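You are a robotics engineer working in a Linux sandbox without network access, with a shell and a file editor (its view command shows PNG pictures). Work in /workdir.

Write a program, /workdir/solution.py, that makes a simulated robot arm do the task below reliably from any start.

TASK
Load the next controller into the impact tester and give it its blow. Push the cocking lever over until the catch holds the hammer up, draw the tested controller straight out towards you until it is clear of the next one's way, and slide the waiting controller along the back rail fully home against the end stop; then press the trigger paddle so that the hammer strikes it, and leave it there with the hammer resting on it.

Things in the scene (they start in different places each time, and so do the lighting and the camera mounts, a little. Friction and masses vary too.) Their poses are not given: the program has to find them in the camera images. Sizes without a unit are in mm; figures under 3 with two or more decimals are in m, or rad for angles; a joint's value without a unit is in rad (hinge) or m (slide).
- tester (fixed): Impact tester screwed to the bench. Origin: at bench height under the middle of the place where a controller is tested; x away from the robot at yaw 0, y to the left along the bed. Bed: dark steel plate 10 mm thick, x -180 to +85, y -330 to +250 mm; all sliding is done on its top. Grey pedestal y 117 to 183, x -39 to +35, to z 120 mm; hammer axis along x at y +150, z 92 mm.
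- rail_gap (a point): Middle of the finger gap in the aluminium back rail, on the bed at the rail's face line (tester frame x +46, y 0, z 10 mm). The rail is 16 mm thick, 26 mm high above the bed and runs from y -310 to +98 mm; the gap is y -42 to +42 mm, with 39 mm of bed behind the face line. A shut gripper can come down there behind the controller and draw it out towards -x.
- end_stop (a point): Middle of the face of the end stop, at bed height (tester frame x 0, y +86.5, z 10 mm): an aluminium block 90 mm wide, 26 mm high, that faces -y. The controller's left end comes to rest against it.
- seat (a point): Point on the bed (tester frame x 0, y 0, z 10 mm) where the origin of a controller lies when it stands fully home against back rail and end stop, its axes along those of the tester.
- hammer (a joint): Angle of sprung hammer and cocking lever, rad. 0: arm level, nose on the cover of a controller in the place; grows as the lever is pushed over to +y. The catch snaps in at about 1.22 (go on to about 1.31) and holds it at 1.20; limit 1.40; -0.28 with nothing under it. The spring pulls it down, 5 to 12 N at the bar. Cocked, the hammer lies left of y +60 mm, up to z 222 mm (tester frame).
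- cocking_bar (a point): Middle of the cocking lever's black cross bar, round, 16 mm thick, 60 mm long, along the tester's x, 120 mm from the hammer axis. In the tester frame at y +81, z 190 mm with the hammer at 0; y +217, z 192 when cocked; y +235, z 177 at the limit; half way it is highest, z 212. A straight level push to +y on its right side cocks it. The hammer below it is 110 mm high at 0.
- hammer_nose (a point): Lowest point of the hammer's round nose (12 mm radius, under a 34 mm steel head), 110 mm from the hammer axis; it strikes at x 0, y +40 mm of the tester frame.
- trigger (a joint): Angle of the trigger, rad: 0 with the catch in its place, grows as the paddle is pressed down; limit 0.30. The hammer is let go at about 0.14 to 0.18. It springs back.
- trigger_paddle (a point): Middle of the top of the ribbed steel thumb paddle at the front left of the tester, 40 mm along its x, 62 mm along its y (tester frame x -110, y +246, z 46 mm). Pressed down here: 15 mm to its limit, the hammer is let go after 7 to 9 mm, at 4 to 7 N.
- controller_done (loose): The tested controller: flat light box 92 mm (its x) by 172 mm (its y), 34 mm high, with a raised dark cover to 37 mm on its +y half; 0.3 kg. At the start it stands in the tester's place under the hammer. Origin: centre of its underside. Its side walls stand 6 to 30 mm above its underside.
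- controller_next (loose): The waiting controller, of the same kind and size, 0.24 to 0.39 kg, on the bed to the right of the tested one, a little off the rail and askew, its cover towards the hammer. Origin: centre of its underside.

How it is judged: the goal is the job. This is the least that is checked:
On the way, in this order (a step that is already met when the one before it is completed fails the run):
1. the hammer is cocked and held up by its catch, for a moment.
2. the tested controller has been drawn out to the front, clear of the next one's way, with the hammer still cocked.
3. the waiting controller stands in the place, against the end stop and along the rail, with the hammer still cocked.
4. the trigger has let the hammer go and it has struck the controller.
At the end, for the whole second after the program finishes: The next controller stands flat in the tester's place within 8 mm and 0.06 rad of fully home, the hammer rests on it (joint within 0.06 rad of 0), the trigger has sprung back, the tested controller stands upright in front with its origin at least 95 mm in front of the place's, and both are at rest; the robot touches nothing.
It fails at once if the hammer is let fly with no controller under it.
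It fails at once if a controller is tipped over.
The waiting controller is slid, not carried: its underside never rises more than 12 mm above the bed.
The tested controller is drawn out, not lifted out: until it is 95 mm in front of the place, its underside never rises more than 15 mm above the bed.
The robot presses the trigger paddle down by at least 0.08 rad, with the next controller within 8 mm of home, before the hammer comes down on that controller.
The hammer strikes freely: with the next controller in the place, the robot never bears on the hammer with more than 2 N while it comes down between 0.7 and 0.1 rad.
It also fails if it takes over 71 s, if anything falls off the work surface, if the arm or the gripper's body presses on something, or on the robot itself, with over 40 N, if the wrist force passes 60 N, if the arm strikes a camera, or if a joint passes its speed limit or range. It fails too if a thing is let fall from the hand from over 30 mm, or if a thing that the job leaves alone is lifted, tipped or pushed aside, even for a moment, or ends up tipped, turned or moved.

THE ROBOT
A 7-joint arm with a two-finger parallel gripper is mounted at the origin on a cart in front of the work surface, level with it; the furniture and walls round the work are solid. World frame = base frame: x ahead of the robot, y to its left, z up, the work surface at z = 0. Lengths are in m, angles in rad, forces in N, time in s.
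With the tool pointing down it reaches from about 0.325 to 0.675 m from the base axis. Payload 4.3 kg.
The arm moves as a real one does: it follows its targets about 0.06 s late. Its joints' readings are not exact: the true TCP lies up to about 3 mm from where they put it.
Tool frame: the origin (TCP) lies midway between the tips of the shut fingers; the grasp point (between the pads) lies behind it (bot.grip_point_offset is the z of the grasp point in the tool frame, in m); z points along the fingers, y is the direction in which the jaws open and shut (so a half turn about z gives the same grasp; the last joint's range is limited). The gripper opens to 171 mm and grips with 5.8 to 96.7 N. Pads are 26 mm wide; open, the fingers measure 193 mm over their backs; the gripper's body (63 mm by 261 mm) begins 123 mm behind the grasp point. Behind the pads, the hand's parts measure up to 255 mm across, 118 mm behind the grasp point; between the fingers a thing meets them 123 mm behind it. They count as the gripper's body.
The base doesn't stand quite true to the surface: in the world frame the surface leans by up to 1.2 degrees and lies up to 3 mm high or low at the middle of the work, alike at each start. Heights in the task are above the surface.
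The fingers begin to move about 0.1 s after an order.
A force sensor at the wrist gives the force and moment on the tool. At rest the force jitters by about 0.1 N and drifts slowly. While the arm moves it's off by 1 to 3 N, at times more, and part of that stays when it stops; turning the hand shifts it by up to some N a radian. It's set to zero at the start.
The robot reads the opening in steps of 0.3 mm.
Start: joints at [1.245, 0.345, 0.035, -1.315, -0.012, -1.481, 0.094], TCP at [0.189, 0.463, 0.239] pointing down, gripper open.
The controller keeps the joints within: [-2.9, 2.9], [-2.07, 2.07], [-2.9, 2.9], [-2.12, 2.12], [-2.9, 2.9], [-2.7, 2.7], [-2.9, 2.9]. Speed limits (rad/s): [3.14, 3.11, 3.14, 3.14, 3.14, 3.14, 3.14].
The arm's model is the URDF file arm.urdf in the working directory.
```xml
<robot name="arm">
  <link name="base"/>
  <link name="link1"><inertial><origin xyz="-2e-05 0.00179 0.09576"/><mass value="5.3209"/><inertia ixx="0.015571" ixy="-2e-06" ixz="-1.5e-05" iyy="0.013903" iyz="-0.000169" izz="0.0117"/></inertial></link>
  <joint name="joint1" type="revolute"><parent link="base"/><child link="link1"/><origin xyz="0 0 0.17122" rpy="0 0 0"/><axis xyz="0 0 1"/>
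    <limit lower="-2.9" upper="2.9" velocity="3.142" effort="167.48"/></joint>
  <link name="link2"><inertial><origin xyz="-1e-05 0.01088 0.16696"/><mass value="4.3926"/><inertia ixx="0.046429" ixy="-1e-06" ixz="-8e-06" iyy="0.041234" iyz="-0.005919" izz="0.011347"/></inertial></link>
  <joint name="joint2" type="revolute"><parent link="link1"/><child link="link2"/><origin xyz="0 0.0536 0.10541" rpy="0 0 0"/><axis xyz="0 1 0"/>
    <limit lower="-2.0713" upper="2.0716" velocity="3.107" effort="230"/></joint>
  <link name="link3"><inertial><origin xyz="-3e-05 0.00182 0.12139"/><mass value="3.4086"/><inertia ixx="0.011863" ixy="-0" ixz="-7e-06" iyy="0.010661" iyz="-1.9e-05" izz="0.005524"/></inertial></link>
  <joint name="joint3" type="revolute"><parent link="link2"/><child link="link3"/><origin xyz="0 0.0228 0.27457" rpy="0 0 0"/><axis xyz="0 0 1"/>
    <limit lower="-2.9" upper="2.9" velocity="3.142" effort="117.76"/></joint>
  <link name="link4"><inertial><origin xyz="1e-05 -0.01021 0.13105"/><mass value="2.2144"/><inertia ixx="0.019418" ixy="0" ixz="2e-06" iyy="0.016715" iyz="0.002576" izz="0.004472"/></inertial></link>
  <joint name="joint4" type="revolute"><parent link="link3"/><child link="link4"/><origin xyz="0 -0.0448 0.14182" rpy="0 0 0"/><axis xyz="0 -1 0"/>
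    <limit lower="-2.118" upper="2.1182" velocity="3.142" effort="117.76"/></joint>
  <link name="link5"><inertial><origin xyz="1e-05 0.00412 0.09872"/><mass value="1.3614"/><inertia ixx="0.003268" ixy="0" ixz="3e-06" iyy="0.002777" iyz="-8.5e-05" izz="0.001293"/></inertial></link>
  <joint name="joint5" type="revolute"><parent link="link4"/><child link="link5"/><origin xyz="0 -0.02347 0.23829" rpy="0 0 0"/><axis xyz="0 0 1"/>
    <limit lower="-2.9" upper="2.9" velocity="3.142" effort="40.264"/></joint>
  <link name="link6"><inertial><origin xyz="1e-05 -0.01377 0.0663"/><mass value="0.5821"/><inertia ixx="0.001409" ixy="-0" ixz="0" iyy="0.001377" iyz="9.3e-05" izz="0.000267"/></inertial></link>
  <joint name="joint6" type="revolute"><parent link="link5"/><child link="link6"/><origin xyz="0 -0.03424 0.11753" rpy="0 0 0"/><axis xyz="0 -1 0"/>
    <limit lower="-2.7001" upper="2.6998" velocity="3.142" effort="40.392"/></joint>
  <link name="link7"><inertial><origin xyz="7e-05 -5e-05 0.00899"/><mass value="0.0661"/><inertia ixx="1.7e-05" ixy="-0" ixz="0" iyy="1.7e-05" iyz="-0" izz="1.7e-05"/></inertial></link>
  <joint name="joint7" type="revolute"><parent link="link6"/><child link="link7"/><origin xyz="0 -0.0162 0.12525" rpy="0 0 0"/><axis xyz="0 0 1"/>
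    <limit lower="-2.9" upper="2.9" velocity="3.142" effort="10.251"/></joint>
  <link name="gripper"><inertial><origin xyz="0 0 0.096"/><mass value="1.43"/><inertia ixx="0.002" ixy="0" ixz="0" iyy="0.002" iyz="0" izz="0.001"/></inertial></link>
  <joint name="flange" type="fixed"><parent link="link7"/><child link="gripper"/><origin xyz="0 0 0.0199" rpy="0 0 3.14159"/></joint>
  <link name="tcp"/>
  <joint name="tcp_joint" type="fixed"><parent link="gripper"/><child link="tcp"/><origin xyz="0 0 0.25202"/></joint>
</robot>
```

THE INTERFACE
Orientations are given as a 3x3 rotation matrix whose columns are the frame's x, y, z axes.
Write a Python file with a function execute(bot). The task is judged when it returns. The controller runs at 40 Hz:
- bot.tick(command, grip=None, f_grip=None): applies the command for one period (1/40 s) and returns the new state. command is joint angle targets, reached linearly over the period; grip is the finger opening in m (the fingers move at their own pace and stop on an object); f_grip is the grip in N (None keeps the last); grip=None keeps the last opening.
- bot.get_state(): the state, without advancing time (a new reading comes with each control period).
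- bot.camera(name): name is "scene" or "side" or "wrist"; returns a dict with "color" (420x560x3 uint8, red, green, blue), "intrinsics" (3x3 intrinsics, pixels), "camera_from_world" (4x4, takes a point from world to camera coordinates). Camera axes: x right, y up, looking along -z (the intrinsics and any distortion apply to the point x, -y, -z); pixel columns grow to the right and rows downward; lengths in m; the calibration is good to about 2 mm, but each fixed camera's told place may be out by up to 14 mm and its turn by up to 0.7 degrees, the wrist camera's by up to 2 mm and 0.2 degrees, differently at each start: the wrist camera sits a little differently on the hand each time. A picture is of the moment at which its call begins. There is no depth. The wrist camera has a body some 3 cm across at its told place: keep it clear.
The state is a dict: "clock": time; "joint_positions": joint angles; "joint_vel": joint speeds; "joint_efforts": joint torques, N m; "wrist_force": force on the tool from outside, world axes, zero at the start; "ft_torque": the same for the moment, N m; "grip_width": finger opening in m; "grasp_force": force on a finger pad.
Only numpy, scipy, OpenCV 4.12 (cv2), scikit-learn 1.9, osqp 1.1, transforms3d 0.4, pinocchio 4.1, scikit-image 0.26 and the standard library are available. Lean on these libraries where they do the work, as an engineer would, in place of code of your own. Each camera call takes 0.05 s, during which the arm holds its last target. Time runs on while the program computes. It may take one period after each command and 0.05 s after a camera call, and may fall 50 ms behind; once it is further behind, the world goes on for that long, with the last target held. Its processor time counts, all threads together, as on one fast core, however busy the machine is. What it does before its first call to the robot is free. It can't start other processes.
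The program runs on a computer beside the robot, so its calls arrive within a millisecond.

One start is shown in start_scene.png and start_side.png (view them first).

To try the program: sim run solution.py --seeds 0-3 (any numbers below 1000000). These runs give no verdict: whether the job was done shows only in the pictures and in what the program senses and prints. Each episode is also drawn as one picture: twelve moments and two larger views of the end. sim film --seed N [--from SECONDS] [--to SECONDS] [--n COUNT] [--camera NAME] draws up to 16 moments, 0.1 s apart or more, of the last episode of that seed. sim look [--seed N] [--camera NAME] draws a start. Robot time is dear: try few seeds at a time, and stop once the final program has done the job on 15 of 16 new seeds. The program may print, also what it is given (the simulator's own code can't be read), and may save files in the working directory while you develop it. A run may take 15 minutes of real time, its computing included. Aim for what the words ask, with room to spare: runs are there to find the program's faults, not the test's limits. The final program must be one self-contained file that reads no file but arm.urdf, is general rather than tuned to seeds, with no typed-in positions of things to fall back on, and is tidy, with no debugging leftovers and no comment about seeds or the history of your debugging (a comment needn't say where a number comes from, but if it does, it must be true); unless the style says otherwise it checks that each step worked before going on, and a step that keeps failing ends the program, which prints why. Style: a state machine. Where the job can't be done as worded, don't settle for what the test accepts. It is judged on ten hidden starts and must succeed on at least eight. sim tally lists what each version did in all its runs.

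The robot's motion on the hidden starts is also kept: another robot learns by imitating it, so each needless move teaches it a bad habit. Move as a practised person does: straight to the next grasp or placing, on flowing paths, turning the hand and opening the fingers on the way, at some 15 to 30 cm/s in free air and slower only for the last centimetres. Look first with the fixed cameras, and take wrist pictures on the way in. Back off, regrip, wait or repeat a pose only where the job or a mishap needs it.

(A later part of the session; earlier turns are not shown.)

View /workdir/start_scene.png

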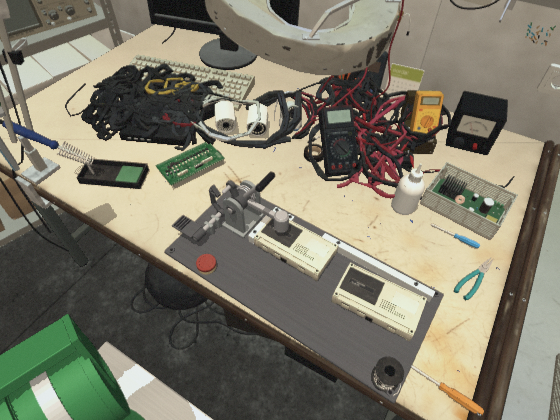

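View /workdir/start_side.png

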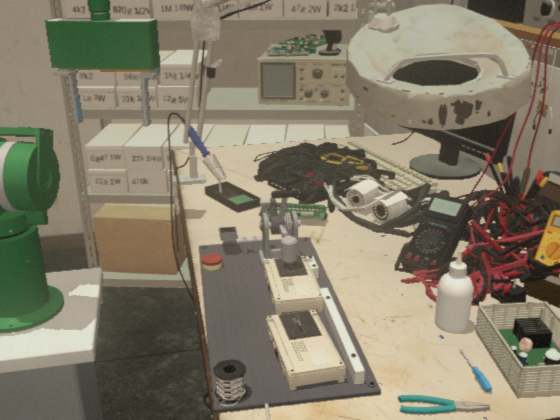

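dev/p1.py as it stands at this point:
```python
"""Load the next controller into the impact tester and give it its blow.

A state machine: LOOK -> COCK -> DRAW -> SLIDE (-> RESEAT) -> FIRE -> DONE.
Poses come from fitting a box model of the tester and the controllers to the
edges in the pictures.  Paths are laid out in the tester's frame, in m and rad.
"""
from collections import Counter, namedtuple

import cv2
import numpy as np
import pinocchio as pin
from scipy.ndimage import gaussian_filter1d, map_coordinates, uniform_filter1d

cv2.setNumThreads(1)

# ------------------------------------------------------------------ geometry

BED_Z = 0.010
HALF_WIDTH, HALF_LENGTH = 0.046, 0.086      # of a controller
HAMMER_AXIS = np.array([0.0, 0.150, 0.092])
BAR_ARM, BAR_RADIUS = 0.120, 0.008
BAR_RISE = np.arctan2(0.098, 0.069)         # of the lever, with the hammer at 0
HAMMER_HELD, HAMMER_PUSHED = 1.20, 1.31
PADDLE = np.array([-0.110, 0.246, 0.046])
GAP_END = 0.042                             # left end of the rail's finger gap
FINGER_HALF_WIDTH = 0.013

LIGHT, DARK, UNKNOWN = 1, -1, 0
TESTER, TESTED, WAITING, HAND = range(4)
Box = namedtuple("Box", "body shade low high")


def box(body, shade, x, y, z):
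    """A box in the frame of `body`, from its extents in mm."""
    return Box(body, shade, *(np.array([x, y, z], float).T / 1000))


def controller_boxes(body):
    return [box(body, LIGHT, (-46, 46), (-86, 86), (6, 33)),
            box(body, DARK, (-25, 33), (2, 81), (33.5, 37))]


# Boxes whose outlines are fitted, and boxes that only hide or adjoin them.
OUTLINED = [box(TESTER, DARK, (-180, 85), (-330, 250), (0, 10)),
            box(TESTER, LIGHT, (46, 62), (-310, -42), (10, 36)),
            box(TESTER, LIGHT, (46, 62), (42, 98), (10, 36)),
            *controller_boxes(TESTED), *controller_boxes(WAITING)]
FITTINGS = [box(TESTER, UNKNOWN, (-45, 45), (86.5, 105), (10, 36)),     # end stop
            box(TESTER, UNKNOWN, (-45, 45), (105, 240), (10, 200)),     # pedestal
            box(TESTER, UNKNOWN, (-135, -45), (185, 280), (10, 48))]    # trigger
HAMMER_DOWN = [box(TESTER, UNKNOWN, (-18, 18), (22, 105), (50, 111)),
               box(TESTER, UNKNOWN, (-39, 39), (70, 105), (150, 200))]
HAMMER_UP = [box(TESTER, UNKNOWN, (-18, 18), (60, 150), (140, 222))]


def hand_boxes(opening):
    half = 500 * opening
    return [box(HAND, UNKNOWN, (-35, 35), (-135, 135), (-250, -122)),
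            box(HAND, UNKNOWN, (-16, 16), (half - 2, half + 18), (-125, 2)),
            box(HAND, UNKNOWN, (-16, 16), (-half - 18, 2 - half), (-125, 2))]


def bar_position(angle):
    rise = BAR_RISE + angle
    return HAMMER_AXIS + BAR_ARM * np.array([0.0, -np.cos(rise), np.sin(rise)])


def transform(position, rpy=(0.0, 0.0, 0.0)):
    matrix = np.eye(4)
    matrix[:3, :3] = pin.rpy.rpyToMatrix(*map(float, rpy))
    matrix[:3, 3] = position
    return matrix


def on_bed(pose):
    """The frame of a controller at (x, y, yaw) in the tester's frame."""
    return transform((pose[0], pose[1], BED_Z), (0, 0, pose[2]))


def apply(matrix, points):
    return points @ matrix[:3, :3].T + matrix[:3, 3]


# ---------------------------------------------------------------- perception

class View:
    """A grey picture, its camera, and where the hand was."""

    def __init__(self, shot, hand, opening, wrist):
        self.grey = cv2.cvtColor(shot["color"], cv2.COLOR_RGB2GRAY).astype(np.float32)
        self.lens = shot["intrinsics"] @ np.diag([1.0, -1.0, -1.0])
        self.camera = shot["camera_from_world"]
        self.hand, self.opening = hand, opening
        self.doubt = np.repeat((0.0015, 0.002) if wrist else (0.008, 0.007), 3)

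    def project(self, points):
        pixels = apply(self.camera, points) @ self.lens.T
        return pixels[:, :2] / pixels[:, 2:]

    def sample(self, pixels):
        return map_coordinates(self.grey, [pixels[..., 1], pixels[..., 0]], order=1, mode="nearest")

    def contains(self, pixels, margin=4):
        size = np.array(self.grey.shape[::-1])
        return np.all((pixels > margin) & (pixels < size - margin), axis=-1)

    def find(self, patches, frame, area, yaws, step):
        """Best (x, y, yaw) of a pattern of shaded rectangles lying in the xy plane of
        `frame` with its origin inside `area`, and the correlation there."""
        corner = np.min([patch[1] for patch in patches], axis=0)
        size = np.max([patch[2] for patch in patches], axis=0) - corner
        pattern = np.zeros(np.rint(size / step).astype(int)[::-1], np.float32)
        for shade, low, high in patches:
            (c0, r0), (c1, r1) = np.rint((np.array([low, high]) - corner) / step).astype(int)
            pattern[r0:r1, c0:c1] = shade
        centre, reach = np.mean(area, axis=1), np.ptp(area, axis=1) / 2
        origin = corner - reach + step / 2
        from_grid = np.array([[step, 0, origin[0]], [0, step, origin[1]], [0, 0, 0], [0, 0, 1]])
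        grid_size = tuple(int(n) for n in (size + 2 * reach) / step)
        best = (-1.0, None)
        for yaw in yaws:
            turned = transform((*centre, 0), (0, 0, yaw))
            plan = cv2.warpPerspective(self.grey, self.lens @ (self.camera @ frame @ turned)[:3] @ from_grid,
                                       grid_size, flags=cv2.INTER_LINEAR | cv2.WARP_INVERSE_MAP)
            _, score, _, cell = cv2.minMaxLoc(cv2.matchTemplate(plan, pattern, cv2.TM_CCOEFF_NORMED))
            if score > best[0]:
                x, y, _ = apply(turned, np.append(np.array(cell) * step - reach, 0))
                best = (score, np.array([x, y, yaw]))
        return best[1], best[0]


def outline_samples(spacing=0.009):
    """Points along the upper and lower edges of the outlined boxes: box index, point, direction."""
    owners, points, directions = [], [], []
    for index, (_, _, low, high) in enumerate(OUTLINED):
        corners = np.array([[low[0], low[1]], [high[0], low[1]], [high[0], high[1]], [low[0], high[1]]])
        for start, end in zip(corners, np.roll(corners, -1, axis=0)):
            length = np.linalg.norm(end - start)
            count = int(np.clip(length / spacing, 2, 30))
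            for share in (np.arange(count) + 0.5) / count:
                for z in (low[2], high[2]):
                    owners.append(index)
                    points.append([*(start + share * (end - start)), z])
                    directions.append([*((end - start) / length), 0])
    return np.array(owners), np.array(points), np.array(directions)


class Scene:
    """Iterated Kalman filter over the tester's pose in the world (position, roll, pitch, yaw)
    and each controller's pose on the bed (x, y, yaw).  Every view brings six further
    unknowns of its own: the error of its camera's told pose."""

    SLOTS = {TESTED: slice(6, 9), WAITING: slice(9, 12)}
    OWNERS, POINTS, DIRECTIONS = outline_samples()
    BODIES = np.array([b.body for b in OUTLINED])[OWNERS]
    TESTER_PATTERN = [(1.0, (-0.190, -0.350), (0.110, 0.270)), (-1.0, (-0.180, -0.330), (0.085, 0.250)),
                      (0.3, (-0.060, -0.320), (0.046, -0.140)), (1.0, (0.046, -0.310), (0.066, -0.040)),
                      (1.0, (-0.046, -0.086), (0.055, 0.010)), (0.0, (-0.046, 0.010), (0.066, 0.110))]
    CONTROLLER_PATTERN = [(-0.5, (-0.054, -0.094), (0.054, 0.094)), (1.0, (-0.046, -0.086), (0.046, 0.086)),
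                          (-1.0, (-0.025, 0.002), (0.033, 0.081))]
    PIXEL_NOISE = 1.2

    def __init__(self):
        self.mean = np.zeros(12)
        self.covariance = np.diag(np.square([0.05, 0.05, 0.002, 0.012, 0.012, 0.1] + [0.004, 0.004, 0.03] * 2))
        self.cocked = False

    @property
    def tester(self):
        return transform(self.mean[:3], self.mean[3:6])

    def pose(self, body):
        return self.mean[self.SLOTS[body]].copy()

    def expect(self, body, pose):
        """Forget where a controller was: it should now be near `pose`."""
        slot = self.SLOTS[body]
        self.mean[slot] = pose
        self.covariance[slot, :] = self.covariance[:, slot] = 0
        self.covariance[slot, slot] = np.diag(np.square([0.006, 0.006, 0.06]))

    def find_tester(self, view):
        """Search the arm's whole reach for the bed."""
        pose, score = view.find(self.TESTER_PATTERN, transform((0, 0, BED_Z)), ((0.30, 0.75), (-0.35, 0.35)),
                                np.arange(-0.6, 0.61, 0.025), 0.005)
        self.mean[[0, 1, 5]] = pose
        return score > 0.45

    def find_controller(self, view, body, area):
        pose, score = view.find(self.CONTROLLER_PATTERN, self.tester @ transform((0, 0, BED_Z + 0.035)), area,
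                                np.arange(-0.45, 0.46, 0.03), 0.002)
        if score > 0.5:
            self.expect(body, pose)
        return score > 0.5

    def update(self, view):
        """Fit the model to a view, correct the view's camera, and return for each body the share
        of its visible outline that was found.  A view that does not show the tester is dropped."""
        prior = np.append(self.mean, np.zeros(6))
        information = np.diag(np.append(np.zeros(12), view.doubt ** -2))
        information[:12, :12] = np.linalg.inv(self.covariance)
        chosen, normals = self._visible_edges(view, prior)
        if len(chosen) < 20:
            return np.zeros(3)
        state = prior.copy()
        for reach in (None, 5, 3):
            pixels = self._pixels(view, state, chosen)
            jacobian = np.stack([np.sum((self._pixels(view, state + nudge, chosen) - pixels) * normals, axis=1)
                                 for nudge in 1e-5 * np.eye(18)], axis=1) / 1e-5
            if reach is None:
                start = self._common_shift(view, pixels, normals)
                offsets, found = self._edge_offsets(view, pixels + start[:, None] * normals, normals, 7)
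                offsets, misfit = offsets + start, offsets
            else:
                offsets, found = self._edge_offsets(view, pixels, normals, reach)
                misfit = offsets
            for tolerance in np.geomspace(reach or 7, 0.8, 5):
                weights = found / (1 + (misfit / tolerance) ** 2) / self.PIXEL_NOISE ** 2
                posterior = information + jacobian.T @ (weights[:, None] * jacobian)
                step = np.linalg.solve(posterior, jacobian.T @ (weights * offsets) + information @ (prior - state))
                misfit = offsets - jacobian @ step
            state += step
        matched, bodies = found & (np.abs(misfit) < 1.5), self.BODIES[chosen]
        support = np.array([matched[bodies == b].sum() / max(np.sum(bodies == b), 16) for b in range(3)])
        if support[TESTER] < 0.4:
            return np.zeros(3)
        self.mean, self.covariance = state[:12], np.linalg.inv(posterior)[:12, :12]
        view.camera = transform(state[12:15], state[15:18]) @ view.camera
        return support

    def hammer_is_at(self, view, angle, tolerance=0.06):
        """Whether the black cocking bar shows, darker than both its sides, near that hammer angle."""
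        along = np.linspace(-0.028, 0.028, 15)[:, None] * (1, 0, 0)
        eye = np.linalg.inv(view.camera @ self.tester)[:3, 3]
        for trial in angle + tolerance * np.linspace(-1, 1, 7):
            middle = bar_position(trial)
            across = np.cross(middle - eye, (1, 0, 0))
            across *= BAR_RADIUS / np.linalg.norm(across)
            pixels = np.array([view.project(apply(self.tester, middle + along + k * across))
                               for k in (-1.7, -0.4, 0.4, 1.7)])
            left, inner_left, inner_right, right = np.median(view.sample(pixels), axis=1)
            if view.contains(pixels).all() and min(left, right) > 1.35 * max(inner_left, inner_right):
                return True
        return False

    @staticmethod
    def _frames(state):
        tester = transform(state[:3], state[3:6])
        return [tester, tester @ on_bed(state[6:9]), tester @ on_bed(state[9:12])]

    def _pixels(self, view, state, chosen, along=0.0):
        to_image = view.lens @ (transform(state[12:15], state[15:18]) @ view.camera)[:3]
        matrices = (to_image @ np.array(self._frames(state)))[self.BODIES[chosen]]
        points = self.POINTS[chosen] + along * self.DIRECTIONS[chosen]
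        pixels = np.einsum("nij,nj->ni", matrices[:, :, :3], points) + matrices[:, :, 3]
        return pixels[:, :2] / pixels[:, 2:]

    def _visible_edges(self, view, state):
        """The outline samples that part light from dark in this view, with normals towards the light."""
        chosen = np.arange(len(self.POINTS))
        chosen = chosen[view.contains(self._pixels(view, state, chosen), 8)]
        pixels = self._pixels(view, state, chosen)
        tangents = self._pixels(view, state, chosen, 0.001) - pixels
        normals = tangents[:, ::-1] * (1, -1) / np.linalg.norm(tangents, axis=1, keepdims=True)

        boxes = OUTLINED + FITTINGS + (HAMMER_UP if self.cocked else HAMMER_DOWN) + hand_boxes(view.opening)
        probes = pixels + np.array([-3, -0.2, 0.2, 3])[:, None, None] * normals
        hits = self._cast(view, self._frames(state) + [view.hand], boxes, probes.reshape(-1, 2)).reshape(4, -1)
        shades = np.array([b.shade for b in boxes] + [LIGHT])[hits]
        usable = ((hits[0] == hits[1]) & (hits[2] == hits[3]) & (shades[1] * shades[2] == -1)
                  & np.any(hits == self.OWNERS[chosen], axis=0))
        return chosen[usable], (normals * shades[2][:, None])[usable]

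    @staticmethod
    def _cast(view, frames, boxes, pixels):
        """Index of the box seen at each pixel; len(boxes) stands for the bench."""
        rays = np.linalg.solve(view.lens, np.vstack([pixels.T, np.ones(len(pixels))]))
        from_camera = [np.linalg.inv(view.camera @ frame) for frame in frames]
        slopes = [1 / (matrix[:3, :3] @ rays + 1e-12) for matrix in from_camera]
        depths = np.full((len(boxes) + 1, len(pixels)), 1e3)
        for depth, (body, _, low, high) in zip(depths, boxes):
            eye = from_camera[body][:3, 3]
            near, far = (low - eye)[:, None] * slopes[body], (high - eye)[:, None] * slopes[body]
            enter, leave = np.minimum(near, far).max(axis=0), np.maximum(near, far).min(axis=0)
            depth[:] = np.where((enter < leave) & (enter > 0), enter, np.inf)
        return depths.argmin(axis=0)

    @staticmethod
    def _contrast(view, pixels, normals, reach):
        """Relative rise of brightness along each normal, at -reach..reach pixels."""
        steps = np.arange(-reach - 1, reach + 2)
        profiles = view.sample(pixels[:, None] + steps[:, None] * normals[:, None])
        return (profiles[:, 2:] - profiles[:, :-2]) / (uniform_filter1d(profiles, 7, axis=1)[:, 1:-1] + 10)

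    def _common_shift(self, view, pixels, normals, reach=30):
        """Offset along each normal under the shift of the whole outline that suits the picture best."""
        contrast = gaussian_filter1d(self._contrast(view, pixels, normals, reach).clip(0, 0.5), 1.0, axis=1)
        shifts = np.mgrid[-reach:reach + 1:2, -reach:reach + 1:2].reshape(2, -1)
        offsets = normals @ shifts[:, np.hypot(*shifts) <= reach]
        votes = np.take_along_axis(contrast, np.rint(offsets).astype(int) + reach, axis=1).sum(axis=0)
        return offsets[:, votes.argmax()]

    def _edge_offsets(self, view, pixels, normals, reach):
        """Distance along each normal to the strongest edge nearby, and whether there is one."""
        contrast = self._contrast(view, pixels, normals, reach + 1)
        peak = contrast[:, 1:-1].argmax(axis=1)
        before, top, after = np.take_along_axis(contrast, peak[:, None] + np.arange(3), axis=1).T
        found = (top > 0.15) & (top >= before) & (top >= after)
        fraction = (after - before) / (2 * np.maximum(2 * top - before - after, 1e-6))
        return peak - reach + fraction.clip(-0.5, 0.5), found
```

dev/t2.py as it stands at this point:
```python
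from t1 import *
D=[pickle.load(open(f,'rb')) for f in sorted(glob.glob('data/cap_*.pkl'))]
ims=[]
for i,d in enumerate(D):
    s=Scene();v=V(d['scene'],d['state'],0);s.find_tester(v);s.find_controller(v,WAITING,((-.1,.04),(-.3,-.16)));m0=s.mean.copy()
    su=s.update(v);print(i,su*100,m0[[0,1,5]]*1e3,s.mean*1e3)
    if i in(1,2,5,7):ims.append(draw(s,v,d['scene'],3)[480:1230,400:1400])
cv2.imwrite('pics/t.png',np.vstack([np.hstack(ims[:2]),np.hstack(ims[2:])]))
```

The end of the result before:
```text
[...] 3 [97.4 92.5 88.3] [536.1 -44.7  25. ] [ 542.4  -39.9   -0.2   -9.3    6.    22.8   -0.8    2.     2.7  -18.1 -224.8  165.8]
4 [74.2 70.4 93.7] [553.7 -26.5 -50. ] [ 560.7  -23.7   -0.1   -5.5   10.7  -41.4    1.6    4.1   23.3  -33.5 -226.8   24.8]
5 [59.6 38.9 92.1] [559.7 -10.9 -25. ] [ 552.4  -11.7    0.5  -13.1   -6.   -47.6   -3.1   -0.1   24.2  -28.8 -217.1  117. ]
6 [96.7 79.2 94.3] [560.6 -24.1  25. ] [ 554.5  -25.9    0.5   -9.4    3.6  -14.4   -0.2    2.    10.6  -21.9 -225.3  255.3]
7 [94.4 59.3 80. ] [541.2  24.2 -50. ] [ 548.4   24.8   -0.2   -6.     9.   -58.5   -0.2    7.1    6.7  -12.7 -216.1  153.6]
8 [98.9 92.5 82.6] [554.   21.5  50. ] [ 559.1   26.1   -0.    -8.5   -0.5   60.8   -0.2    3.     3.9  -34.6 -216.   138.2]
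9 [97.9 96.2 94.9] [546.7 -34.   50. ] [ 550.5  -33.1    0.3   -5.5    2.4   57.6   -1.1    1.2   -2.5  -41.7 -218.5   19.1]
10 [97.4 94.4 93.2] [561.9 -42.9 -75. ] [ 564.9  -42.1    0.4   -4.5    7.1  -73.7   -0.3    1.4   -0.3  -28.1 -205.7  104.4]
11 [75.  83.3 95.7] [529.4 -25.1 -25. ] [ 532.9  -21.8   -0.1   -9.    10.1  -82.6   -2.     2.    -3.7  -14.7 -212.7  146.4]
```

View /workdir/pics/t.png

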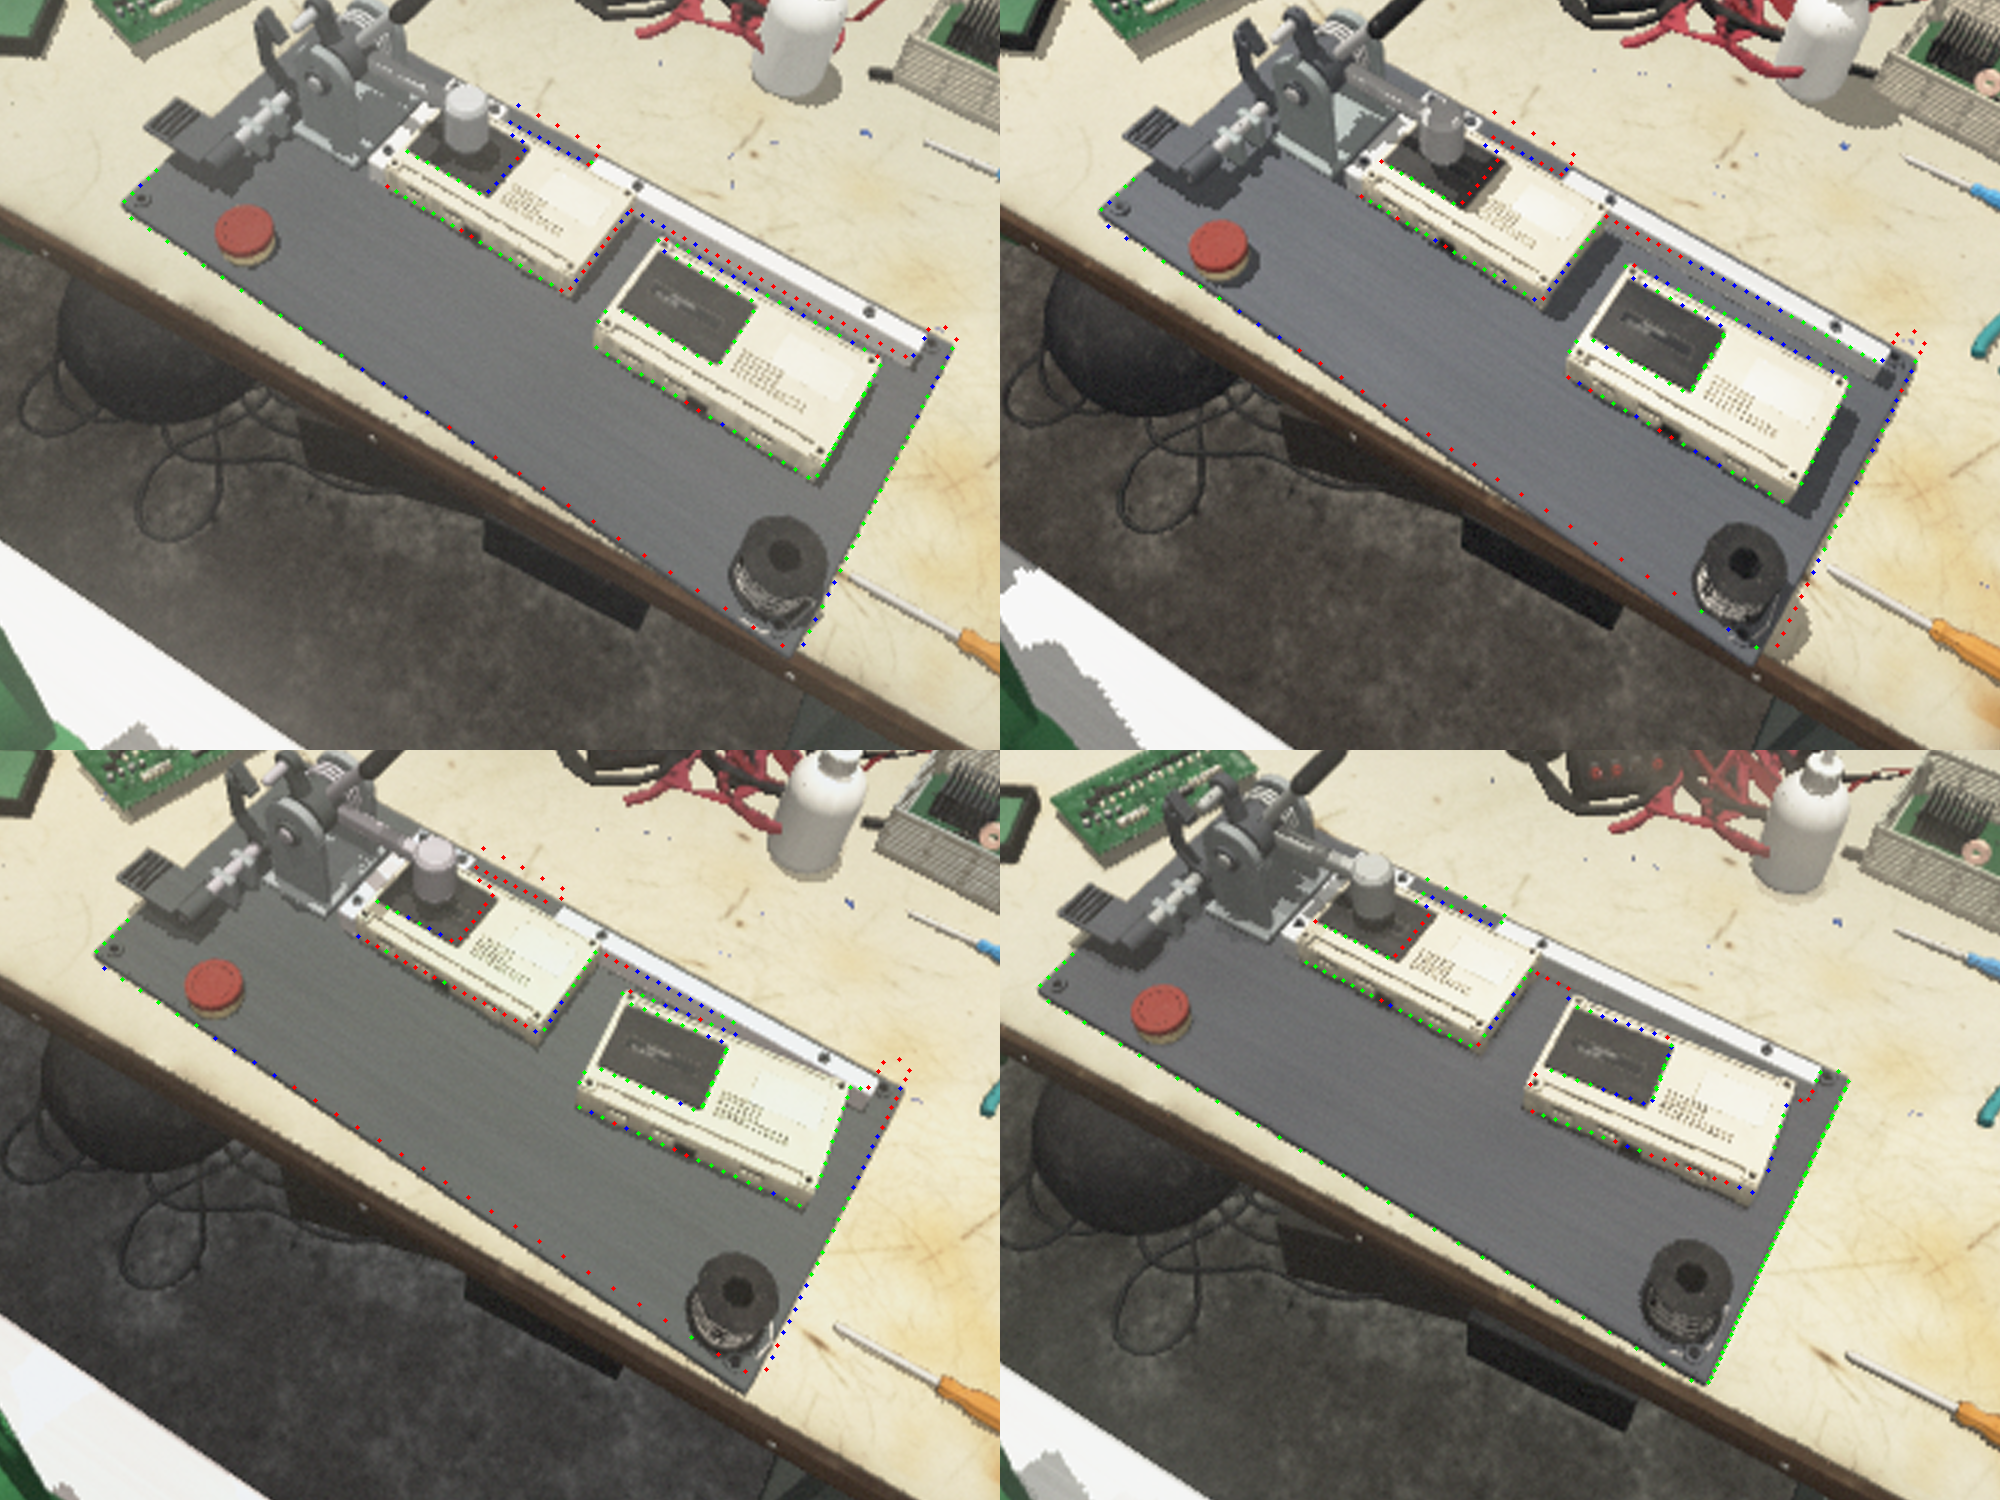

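```bash
cd /workdir; python - <<'E'
s=open('dev/p1.py').read()
s=s.replace('''            box(TESTER, LIGHT, (46, 62), (-310, -42), (10, 36)),
            box(TESTER, LIGHT, (46, 62), (42, 98), (10, 36)),
''','''            box(TESTER, LIGHT, (46, 62), (-310, -42), (35.5, 36)),      # tops of the rail
            box(TESTER, LIGHT, (46, 62), (42, 98), (35.5, 36)),
''').replace('''FITTINGS = [box(TESTER, UNKNOWN, (-45, 45), (86.5, 105), (10, 36)),     # end stop
''','''FITTINGS = [box(TESTER, UNKNOWN, (46, 62), (-310, -42), (10, 35.5)),    # walls of the rail
            box(TESTER, UNKNOWN, (46, 62), (42, 98), (10, 35.5)),
            box(TESTER, UNKNOWN, (-45, 45), (86.5, 105), (10, 36)),     # end stop
''')
s=s.replace('''(0.3, (-0.060, -0.320), (0.046, -0.140)), (1.0, (0.046, -0.310), (0.066, -0.040)),
                      (1.0, (-0.046, -0.086), (0.055, 0.010)), (0.0, (-0.046, 0.010), (0.066, 0.110))]''','''(0.0, (-0.070, -0.320), (0.085, -0.130)), (0.0, (0.045, -0.130), (0.085, 0.0)),
                      (1.0, (-0.040, -0.085), (0.060, 0.010)), (0.0, (-0.040, 0.010), (0.075, 0.110))]''')
s=s.replace("(None, 5, 3)","(None, 6, 4, 3)")
open('dev/p1.py','w').write(s)
E
python dev/t2.py; python dev/t1.py
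```

```text
0 [92.1 96.2 95.4] [552.4  27.9 100. ] [ 558.6   28.6   -0.2   -5.1    9.6   91.7   -1.1    1.5   -1.1  -24.9 -227.4  162.8]
1 [89.5 81.5 97.5] [551.9 -42.1 -75. ] [ 549.5  -47.8    0.4   -1.2   14.8  -99.9   -0.2    3.2   -1.4  -25.2 -205.8   -1.8]
2 [80.3 90.7 95. ] [533.5 -30.5 -50. ] [ 540.7  -28.8   -0.1   -2.    12.1  -79.4   -0.4    5.1   -0.1  -33.6 -211.4   43.4]
3 [100.   86.8  95. ] [536.1 -44.7  25. ] [ 542.4  -39.9   -0.2   -9.6    6.7   22.6   -0.8    2.     1.3  -18.2 -225.   163.3]
4 [98.7 72.2 92.4] [554.4 -25.7 -25. ] [ 560.6  -23.5   -0.1   -6.2   11.1  -41.4    0.7    4.    14.7  -33.8 -226.8   26. ]
5 [97.4 59.3 74.6] [549.5 -11.2 -50. ] [ 553.7  -15.1    0.1   -5.8    8.7  -74.5    0.1    4.1   13.9   -9.7 -213.9  214.2]
6 [100.   94.3  85. ] [555. -25.   0.] [ 555.3  -27.1    0.4   -5.4    5.2  -14.5   -0.3    2.9    1.3  -16.3 -223.3  327. ]
7 [100.   59.3  80. ] [541.2  24.2 -50. ] [ 548.3   24.8   -0.1   -6.4    9.4  -58.7   -0.7    7.2    2.6  -13.  -216.2  153.6]
8 [98.7 92.5 84.1] [554.   21.5  50. ] [ 561.3   25.3   -0.1   -5.1    5.6   60.8    0.4    3.8    6.9  -34.9 -215.5  117.2]
9 [98.7 96.2 94.9] [551.7 -33.7  50. ] [ 552.3  -33.9    0.3   -3.4    8.6   56.7   -0.3    1.9   -1.4  -40.7 -218.1   17.9]
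10 [97.4 94.4 93.2] [561.9 -42.9 -75. ] [ 565.3  -42.4    0.3   -3.5    8.6  -73.8   -0.1    1.6    0.3  -27.8 -205.6  104.9]
11 [76.3 83.3 95.7] [529.4 -25.1 -25. ] [ 533.2  -21.7   -0.1   -9.3   11.6  -81.9   -1.9    2.1   -4.5  -14.9 -212.8  145.8]
True True 0.172 0.010 [92.1 96.2 95.4] [92.4 87.8 93.5] True False [ 556.4   28.4   -0.3  -13.9   14.5   87.    -0.7    0.9   -2.6  -25.4 -227.7  161. ]
True True 0.077 0.009 [89.5 81.5 97.5] [96.  97.8 96.2] True False [ 549.8  -38.5    0.3   -8.6   19.3  -96.4    0.2    2.7   -4.7  -25.5 -206.2   -2.3]
True True 0.077 0.009 [80.3 90.7 95. ] [92.4 95.9 95.9] True False [ 545.3  -25.3    0.1   -6.8   13.5  -75.7   -0.3    4.4   -1.4  -34.  -211.5   42.7]
True True 0.078 0.009 [100.   86.8  95. ] [98.8 76.5 88.3] True False [ 543.3  -37.7   -0.3  -22.6   10.9   15.7   -0.6    1.1    0.4  -19.4 -225.6  160. ]
True True 0.079 0.009 [98.7 72.2 92.4] [100.   94.4  93.2] True False [ 553.2  -24.1    0.3  -16.7   12.3  -49.1    0.6    3.     5.2  -34.4 -227.5   26. ]
True True 0.078 0.008 [97.4 59.3 74.6] [100.   97.9  71.2] True False [ 552.5  -17.5    0.3  -15.2   15.7  -78.7    0.2    3.     4.1  -11.3 -214.5  210.8]
True True 0.079 0.009 [100.   94.3  85. ] [100.   76.4  82. ] True False [ 554.1  -25.6    0.7  -21.8    8.   -25.6   -0.4    1.3   -0.6  -19.4 -224.6  308.9]
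True True 0.078 0.009 [100.   59.3  80. ] [98.5 91.3 72.9] True False [ 546.7   28.1    0.1  -19.    14.2  -54.7    0.1    6.    -0.   -15.1 -216.9  134.9]
True True 0.078 0.009 [98.7 92.5 84.1] [98.8 71.7 93. ] True False [ 554.4   23.3   -0.1  -19.8   12.9   53.4    0.2    2.3    1.4  -38.4 -216.6   81.7]
True True 0.078 0.009 [98.7 96.2 94.9] [98.2 76.1 93. ] True False [ 550.5  -30.8    0.3   -8.6   13.8   59.8   -0.3    1.6   -6.1  -41.1 -218.3   17.7]
True True 0.077 0.009 [97.4 94.4 93.2] [99.5 89.4 81.3] True False [ 562.1  -36.     0.7  -14.7   14.3  -71.9    0.1    0.6   -2.7  -29.  -206.4  102.1]
True True 0.078 0.009 [76.3 83.3 95.7] [88.4 95.8 92.4] True False [ 535.2  -19.9    0.3  -18.4   14.9  -82.8   -1.4    1.7   -3.7  -14.5 -213.1  150.2]
True True 0.078 0.009 [89.5 81.5 97.5] [96.  97.8 96.2] True False [ 549.8  -38.5    0.3   -8.6   19.3  -96.4    0.2    2.7   -4.7  -25.5 -206.2   -2.3]
0 0.001 [0. 0. 0.] [ 549.8  -38.5    0.3   -8.6   19.3  -96.4    0.2    2.7   -4.7  -25.5 -206.2   -2.3] False [0. 0. 0.]
1 0.001 [0. 0. 0.] [ 549.8  -38.5    0.3   -8.6   19.3  -96.4    0.2    2.7   -4.7  -25.5 -206.2   -2.3] False [0. 0. 0.]
2 0.005 [100.   0.   0.] [ 547.7  -44.9   -0.2  -11.4   19.8 -102.5    0.2    2.6   -4.1  -25.3 -206.2   -1.7] False [0.3 0.2 0.2]
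3 0.005 [100.   0.   0.] [ 547.6  -44.3   -0.5  -12.2   21.3 -106.3    0.2    2.6   -3.8  -25.3 -206.3   -1.3] False [-0.3 -0.5  0.3]
4 0.005 [100.   31.2   0. ] [ 547.5  -43.9   -1.3  -12.7   19.7 -107.6   -0.1    2.6   -0.1  -25.3 -206.3   -0.8] True [-0.3 -0.6  1. ]
5 0.006 [100. 100.   0.] [ 548.   -44.    -0.8  -12.7   16.6 -107.3   -0.8    0.6    0.3  -25.4 -206.4   -0.5] True [-0.8  0.1  0.2]
6 0.007 [100. 100.   0.] [ 548.5  -44.2   -0.5  -12.8   16.3 -108.1   -1.1    0.5   -2.   -25.5 -206.4   -0.3] False [-1.3  0.6 -0.3]
7 0.006 [100. 100.  85.] [ 549.2  -44.3   -0.3  -13.3   16.4 -108.    -1.2    0.4   -2.9  -25.7 -206.4    3.2] False [-2.   0.4 -0.4]
8 0.006 [ 87.8 100.  100. ] [ 549.8  -44.1   -0.1  -13.7   16.4 -107.9   -1.2    0.1   -3.   -26.  -206.9    2.4] False [-2.3 -0.4 -0.5]
9 0.007 [ 85.4   0.  100. ] [ 550.3  -43.9   -0.   -13.5   16.8 -108.    -1.2    0.2   -2.9  -26.1 -206.8    0.4] False [-3.1 -1.1 -0.5]
10 0.006 [ 85.3 100.   86.1] [ 550.6  -43.8   -0.   -13.7   16.9 -108.1   -1.2   -0.2   -2.7  -26.2 -207.     0.5] False [-1.4  0.4 -0.1]
11 0.006 [100. 100.   0.] [ 550.6  -43.7   -0.1  -14.    17.1 -108.5   -1.3   -0.5   -2.9  -26.2 -207.2    0.8] False [0.2 0.7 0.3]
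```

```bash
cd /workdir; python - <<'E'
s=open('dev/p1.py').read()
s=s.replace('''box(body, LIGHT, (-46, 46), (-86, 86), (6, 33)),
            box(body, DARK, (-25, 33), (2, 81), (33.5, 37))]''','''box(body, LIGHT, (-46, 46), (-86, 86), (32.5, 33)),
            box(body, DARK, (-25, 33), (2, 81), (33.5, 37))]''')
s=s.replace('''FITTINGS = [box(TESTER, UNKNOWN, (46, 62), (-310, -42), (10, 35.5)),    # walls of the rail
''','''FITTINGS = [box(TESTED, UNKNOWN, (-46, 46), (-86, 86), (0, 32.5)),      # walls of the controllers
            box(WAITING, UNKNOWN, (-46, 46), (-86, 86), (0, 32.5)),
            box(TESTER, UNKNOWN, (46, 62), (-310, -42), (10, 35.5)),    # walls of the rail
''')
s=s.replace('''[(-0.5, (-0.054, -0.094), (0.054, 0.094)), (1.0, (-0.046, -0.086), (0.046, 0.086)),
                          (-1.0, (-0.025, 0.002), (0.033, 0.081))]''','''[(1.0, (-0.046, -0.086), (0.046, 0.086)), (-1.0, (-0.025, 0.002), (0.033, 0.081))]''')
open('dev/p1.py','w').write(s)
s=open('dev/t2.py').read().replace("m0[[0,1,5]]","m0[[0,1,5,9,10,11]]").replace("(1,2,5,7)","(5,6,7,8)");open('dev/t2.py','w').write(s)
E
python dev/t1.py;python dev/t2.py
```

View /workdir/pics/t.png

```text
True True 0.116 0.010 [ 92.1 100.   96.9] [ 92.2 100.  100. ] True False [ 556.5   28.6   -0.3  -13.2   14.6   87.2   -1.1   -0.5  -14.3  -25.5 -227.8  162.8]
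True True 0.059 0.010 [ 89.5 100.   97.7] [ 94.7 100.  100. ] True False [ 549.3  -40.1    0.4   -9.1   19.4  -97.2   -1.     1.1   -7.6  -26.  -205.9   -2. ]
True True 0.057 0.009 [ 82.9 100.   96.7] [ 92.4  93.8 100. ] True False [ 544.7  -27.9    0.2   -9.3   13.3  -77.8   -1.4    1.3   -3.3  -34.2 -211.6   41.9]
True True 0.056 0.009 [100.  100.   96.1] [ 98.2 100.  100. ] True False [ 543.4  -37.7   -0.3  -21.7   11.1   15.8   -2.    -0.7  -13.2  -20.2 -225.8  155.2]
True True 0.057 0.009 [ 98.7 100.   96.7] [100. 100. 100.] True False [ 553.2  -24.5    0.4  -17.    12.9  -49.5   -1.5    0.5  -10.9  -35.3 -227.6   22.9]
True True 0.057 0.009 [ 97.4 100.   98. ] [100. 100. 100.] True False [ 552.9  -17.8    0.3  -13.9   16.6  -79.    -1.5   -0.4   -8.6  -16.2 -215.4  136.5]
True True 0.058 0.009 [100.  100.   96.2] [100. 100. 100.] True False [ 554.8  -25.6    0.7  -19.7    9.3  -25.2   -0.9   -0.3   -8.3  -22.3 -225.8  255.1]
True True 0.057 0.010 [100. 100. 100.] [ 98.5 100.  100. ] True False [ 547.    27.9    0.1  -16.2   13.5  -54.3   -1.6    0.4   -7.8  -18.3 -217.1   79.8]
True True 0.062 0.009 [ 98.7 100.   94.4] [ 98.2 100.  100. ] True False [ 554.4   22.9   -0.1  -18.4   12.5   53.8   -1.    -0.2  -10.5  -39.3 -216.7   71.4]
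True True 0.058 0.010 [ 98.7 100.   97.8] [ 98.2 100.  100. ] True False [ 550.3  -30.8    0.3   -8.3   13.3   59.9   -0.7    0.2  -10.5  -41.3 -218.4   16.4]
True True 0.059 0.009 [ 97.4 100.   96.2] [ 99.5 100.  100. ] True False [ 562.   -36.4    0.8  -14.1   14.4  -72.1   -1.3   -1.    -9.2  -29.5 -206.4   96.8]
True True 0.057 0.009 [ 78.9 100.   97.1] [ 87.2  93.3 100. ] True False [ 535.   -21.3    0.4  -18.8   15.2  -84.    -1.8    0.5  -10.5  -14.6 -213.   147.8]
True True 0.058 0.009 [ 89.5 100.   97.7] [ 94.7 100.  100. ] True False [ 549.3  -40.1    0.4   -9.1   19.4  -97.2   -1.     1.1   -7.6  -26.  -205.9   -2. ]
0 0.001 [0. 0. 0.] [ 549.3  -40.1    0.4   -9.1   19.4  -97.2   -1.     1.1   -7.6  -26.  -205.9   -2. ] False [0. 0. 0.]
1 0.001 [0. 0. 0.] [ 549.3  -40.1    0.4   -9.1   19.4  -97.2   -1.     1.1   -7.6  -26.  -205.9   -2. ] False [0. 0. 0.]
2 0.005 [100.   0.   0.] [ 547.6  -45.    -0.1  -11.6   19.8 -103.2   -1.     1.    -7.5  -25.9 -206.    -1.6] False [0.3 0.1 0.2]
3 0.005 [100.   0.   0.] [ 547.5  -44.4   -0.4  -12.3   21.1 -106.6   -1.     1.    -7.2  -25.9 -206.1   -1.2] False [-0.3 -0.6  0.3]
4 0.001 [0. 0. 0.] [ 547.5  -44.4   -0.4  -12.3   21.1 -106.6   -1.     1.    -7.2  -25.9 -206.1   -1.2] True [0. 0. 0.]
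5 0.006 [100. 100.   0.] [ 548.2  -44.1   -0.5  -12.7   19.  -106.9   -1.4   -0.1   -1.5  -25.9 -206.2   -1. ] True [-1.1 -0.3  0.2]
6 0.008 [100. 100.   0.] [ 548.8  -44.3   -0.3  -13.5   18.5 -107.5   -1.5   -0.1   -3.3  -25.9 -206.2   -0.9] False [-1.3  0.3 -0.2]
7 0.007 [100.   98.7  81.2] [ 549.4  -44.4   -0.1  -13.6   17.8 -107.9   -1.4    0.    -3.4  -26.1 -206.3    1.5] False [-2.   0.2 -0.2]
8 0.007 [ 93.9 100.  100. ] [ 550.   -44.1   -0.   -13.5   17.2 -108.    -1.4   -0.3   -3.   -26.3 -206.8   -0. ] False [-2.2 -0.6 -0.3]
9 0.008 [85.4  0.  99.1] [ 550.7  -43.8    0.1  -13.1   17.3 -108.2   -1.4   -0.3   -2.7  -26.2 -206.7   -0.7] False [-3.  -1.3 -0.4]
10 0.007 [ 91.2 100.  100. ] [ 550.9  -43.6    0.1  -13.2   17.2 -108.4   -1.4   -0.8   -2.6  -26.3 -206.9   -0.7] False [-1.3  0.3 -0. ]
11 0.006 [100. 100.   0.] [ 550.9  -43.6   -0.   -13.4   17.5 -108.8   -1.4   -0.9   -2.7  -26.3 -207.    -0.4] False [0.4 0.5 0.4]
0 [ 92.1 100.   96.9] [ 552.4   27.9  100.   -26.3 -227.4  150. ] [ 558.3   29.    -0.1   -7.1   10.5   90.7   -1.7   -0.7  -11.9  -25.2 -227.6  165.8]
1 [ 89.5 100.   97.7] [ 551.9  -42.1  -75.   -31.3 -207.9  -30. ] [ 548.7  -47.7    0.4   -2.1   14.6 -100.3   -1.6    0.9  -12.7  -26.2 -205.7   -4.1]
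2 [ 82.9 100.   96.7] [ 533.5  -30.5  -50.   -38.  -208.    -0. ] [ 539.5  -28.4   -0.    -4.4   10.8  -82.    -1.9    1.    -8.5  -34.2 -211.6   40.9]
3 [100.  100.   96.1] [ 536.1  -44.7   25.   -17.1 -222.   150. ] [ 542.1  -39.2   -0.1  -12.     8.    21.4   -2.3   -0.6  -13.2  -19.2 -225.3  157.9]
4 [ 98.7 100.   96.7] [ 554.4  -25.7  -25.   -36.  -224.    -0. ] [ 559.7  -22.4    0.   -10.9   11.9  -43.7   -1.9    0.4  -14.4  -35.3 -227.4   23.1]
5 [ 97.4 100.   98. ] [ 549.5  -11.2  -50.   -15.3 -218.2  120. ] [ 553.4  -14.6    0.2   -8.6   11.8  -76.4   -1.8   -0.4  -15.   -15.4 -215.1  136.6]
6 [100.  100.   96.2] [ 555.   -25.     0.   -20.6 -226.   210. ] [ 555.3  -26.5    0.4   -8.2    8.1  -16.    -1.     0.1   -8.6  -21.  -225.4  262.9]
7 [100. 100. 100.] [ 541.2   24.2  -50.   -18.7 -217.3   60. ] [ 547.9   24.7   -0.1   -6.5   10.1  -59.1   -2.2    0.4  -11.9  -17.8 -216.8   79. ]
8 [ 98.7 100.   94.4] [ 554.    21.5   50.   -31.  -214.    60. ] [ 560.3   26.    -0.    -8.8    6.7   59.3   -0.9    0.    -5.1  -38.5 -216.3   69.5]
9 [ 98.7 100.   97.8] [ 551.7  -33.7   50.   -36.4 -218.2   30. ] [ 551.8  -33.4    0.3   -5.3    8.9   55.7   -0.7   -0.    -6.3  -41.2 -218.4   17. ]
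10 [ 97.4 100.   96.2] [ 561.9  -42.9  -75.   -22.4 -203.2   90. ] [ 564.9  -41.9    0.4   -5.7    9.7  -75.    -1.4   -0.7  -10.   -28.7 -206.    94.4]
11 [ 78.9 100.   97.1] [ 529.4  -25.1  -25.   -27.8 -209.7   90. ] [ 532.5  -21.7   -0.1  -10.4   11.5  -84.7   -2.4    0.5  -16.3  -15.3 -212.9  143.1]
```

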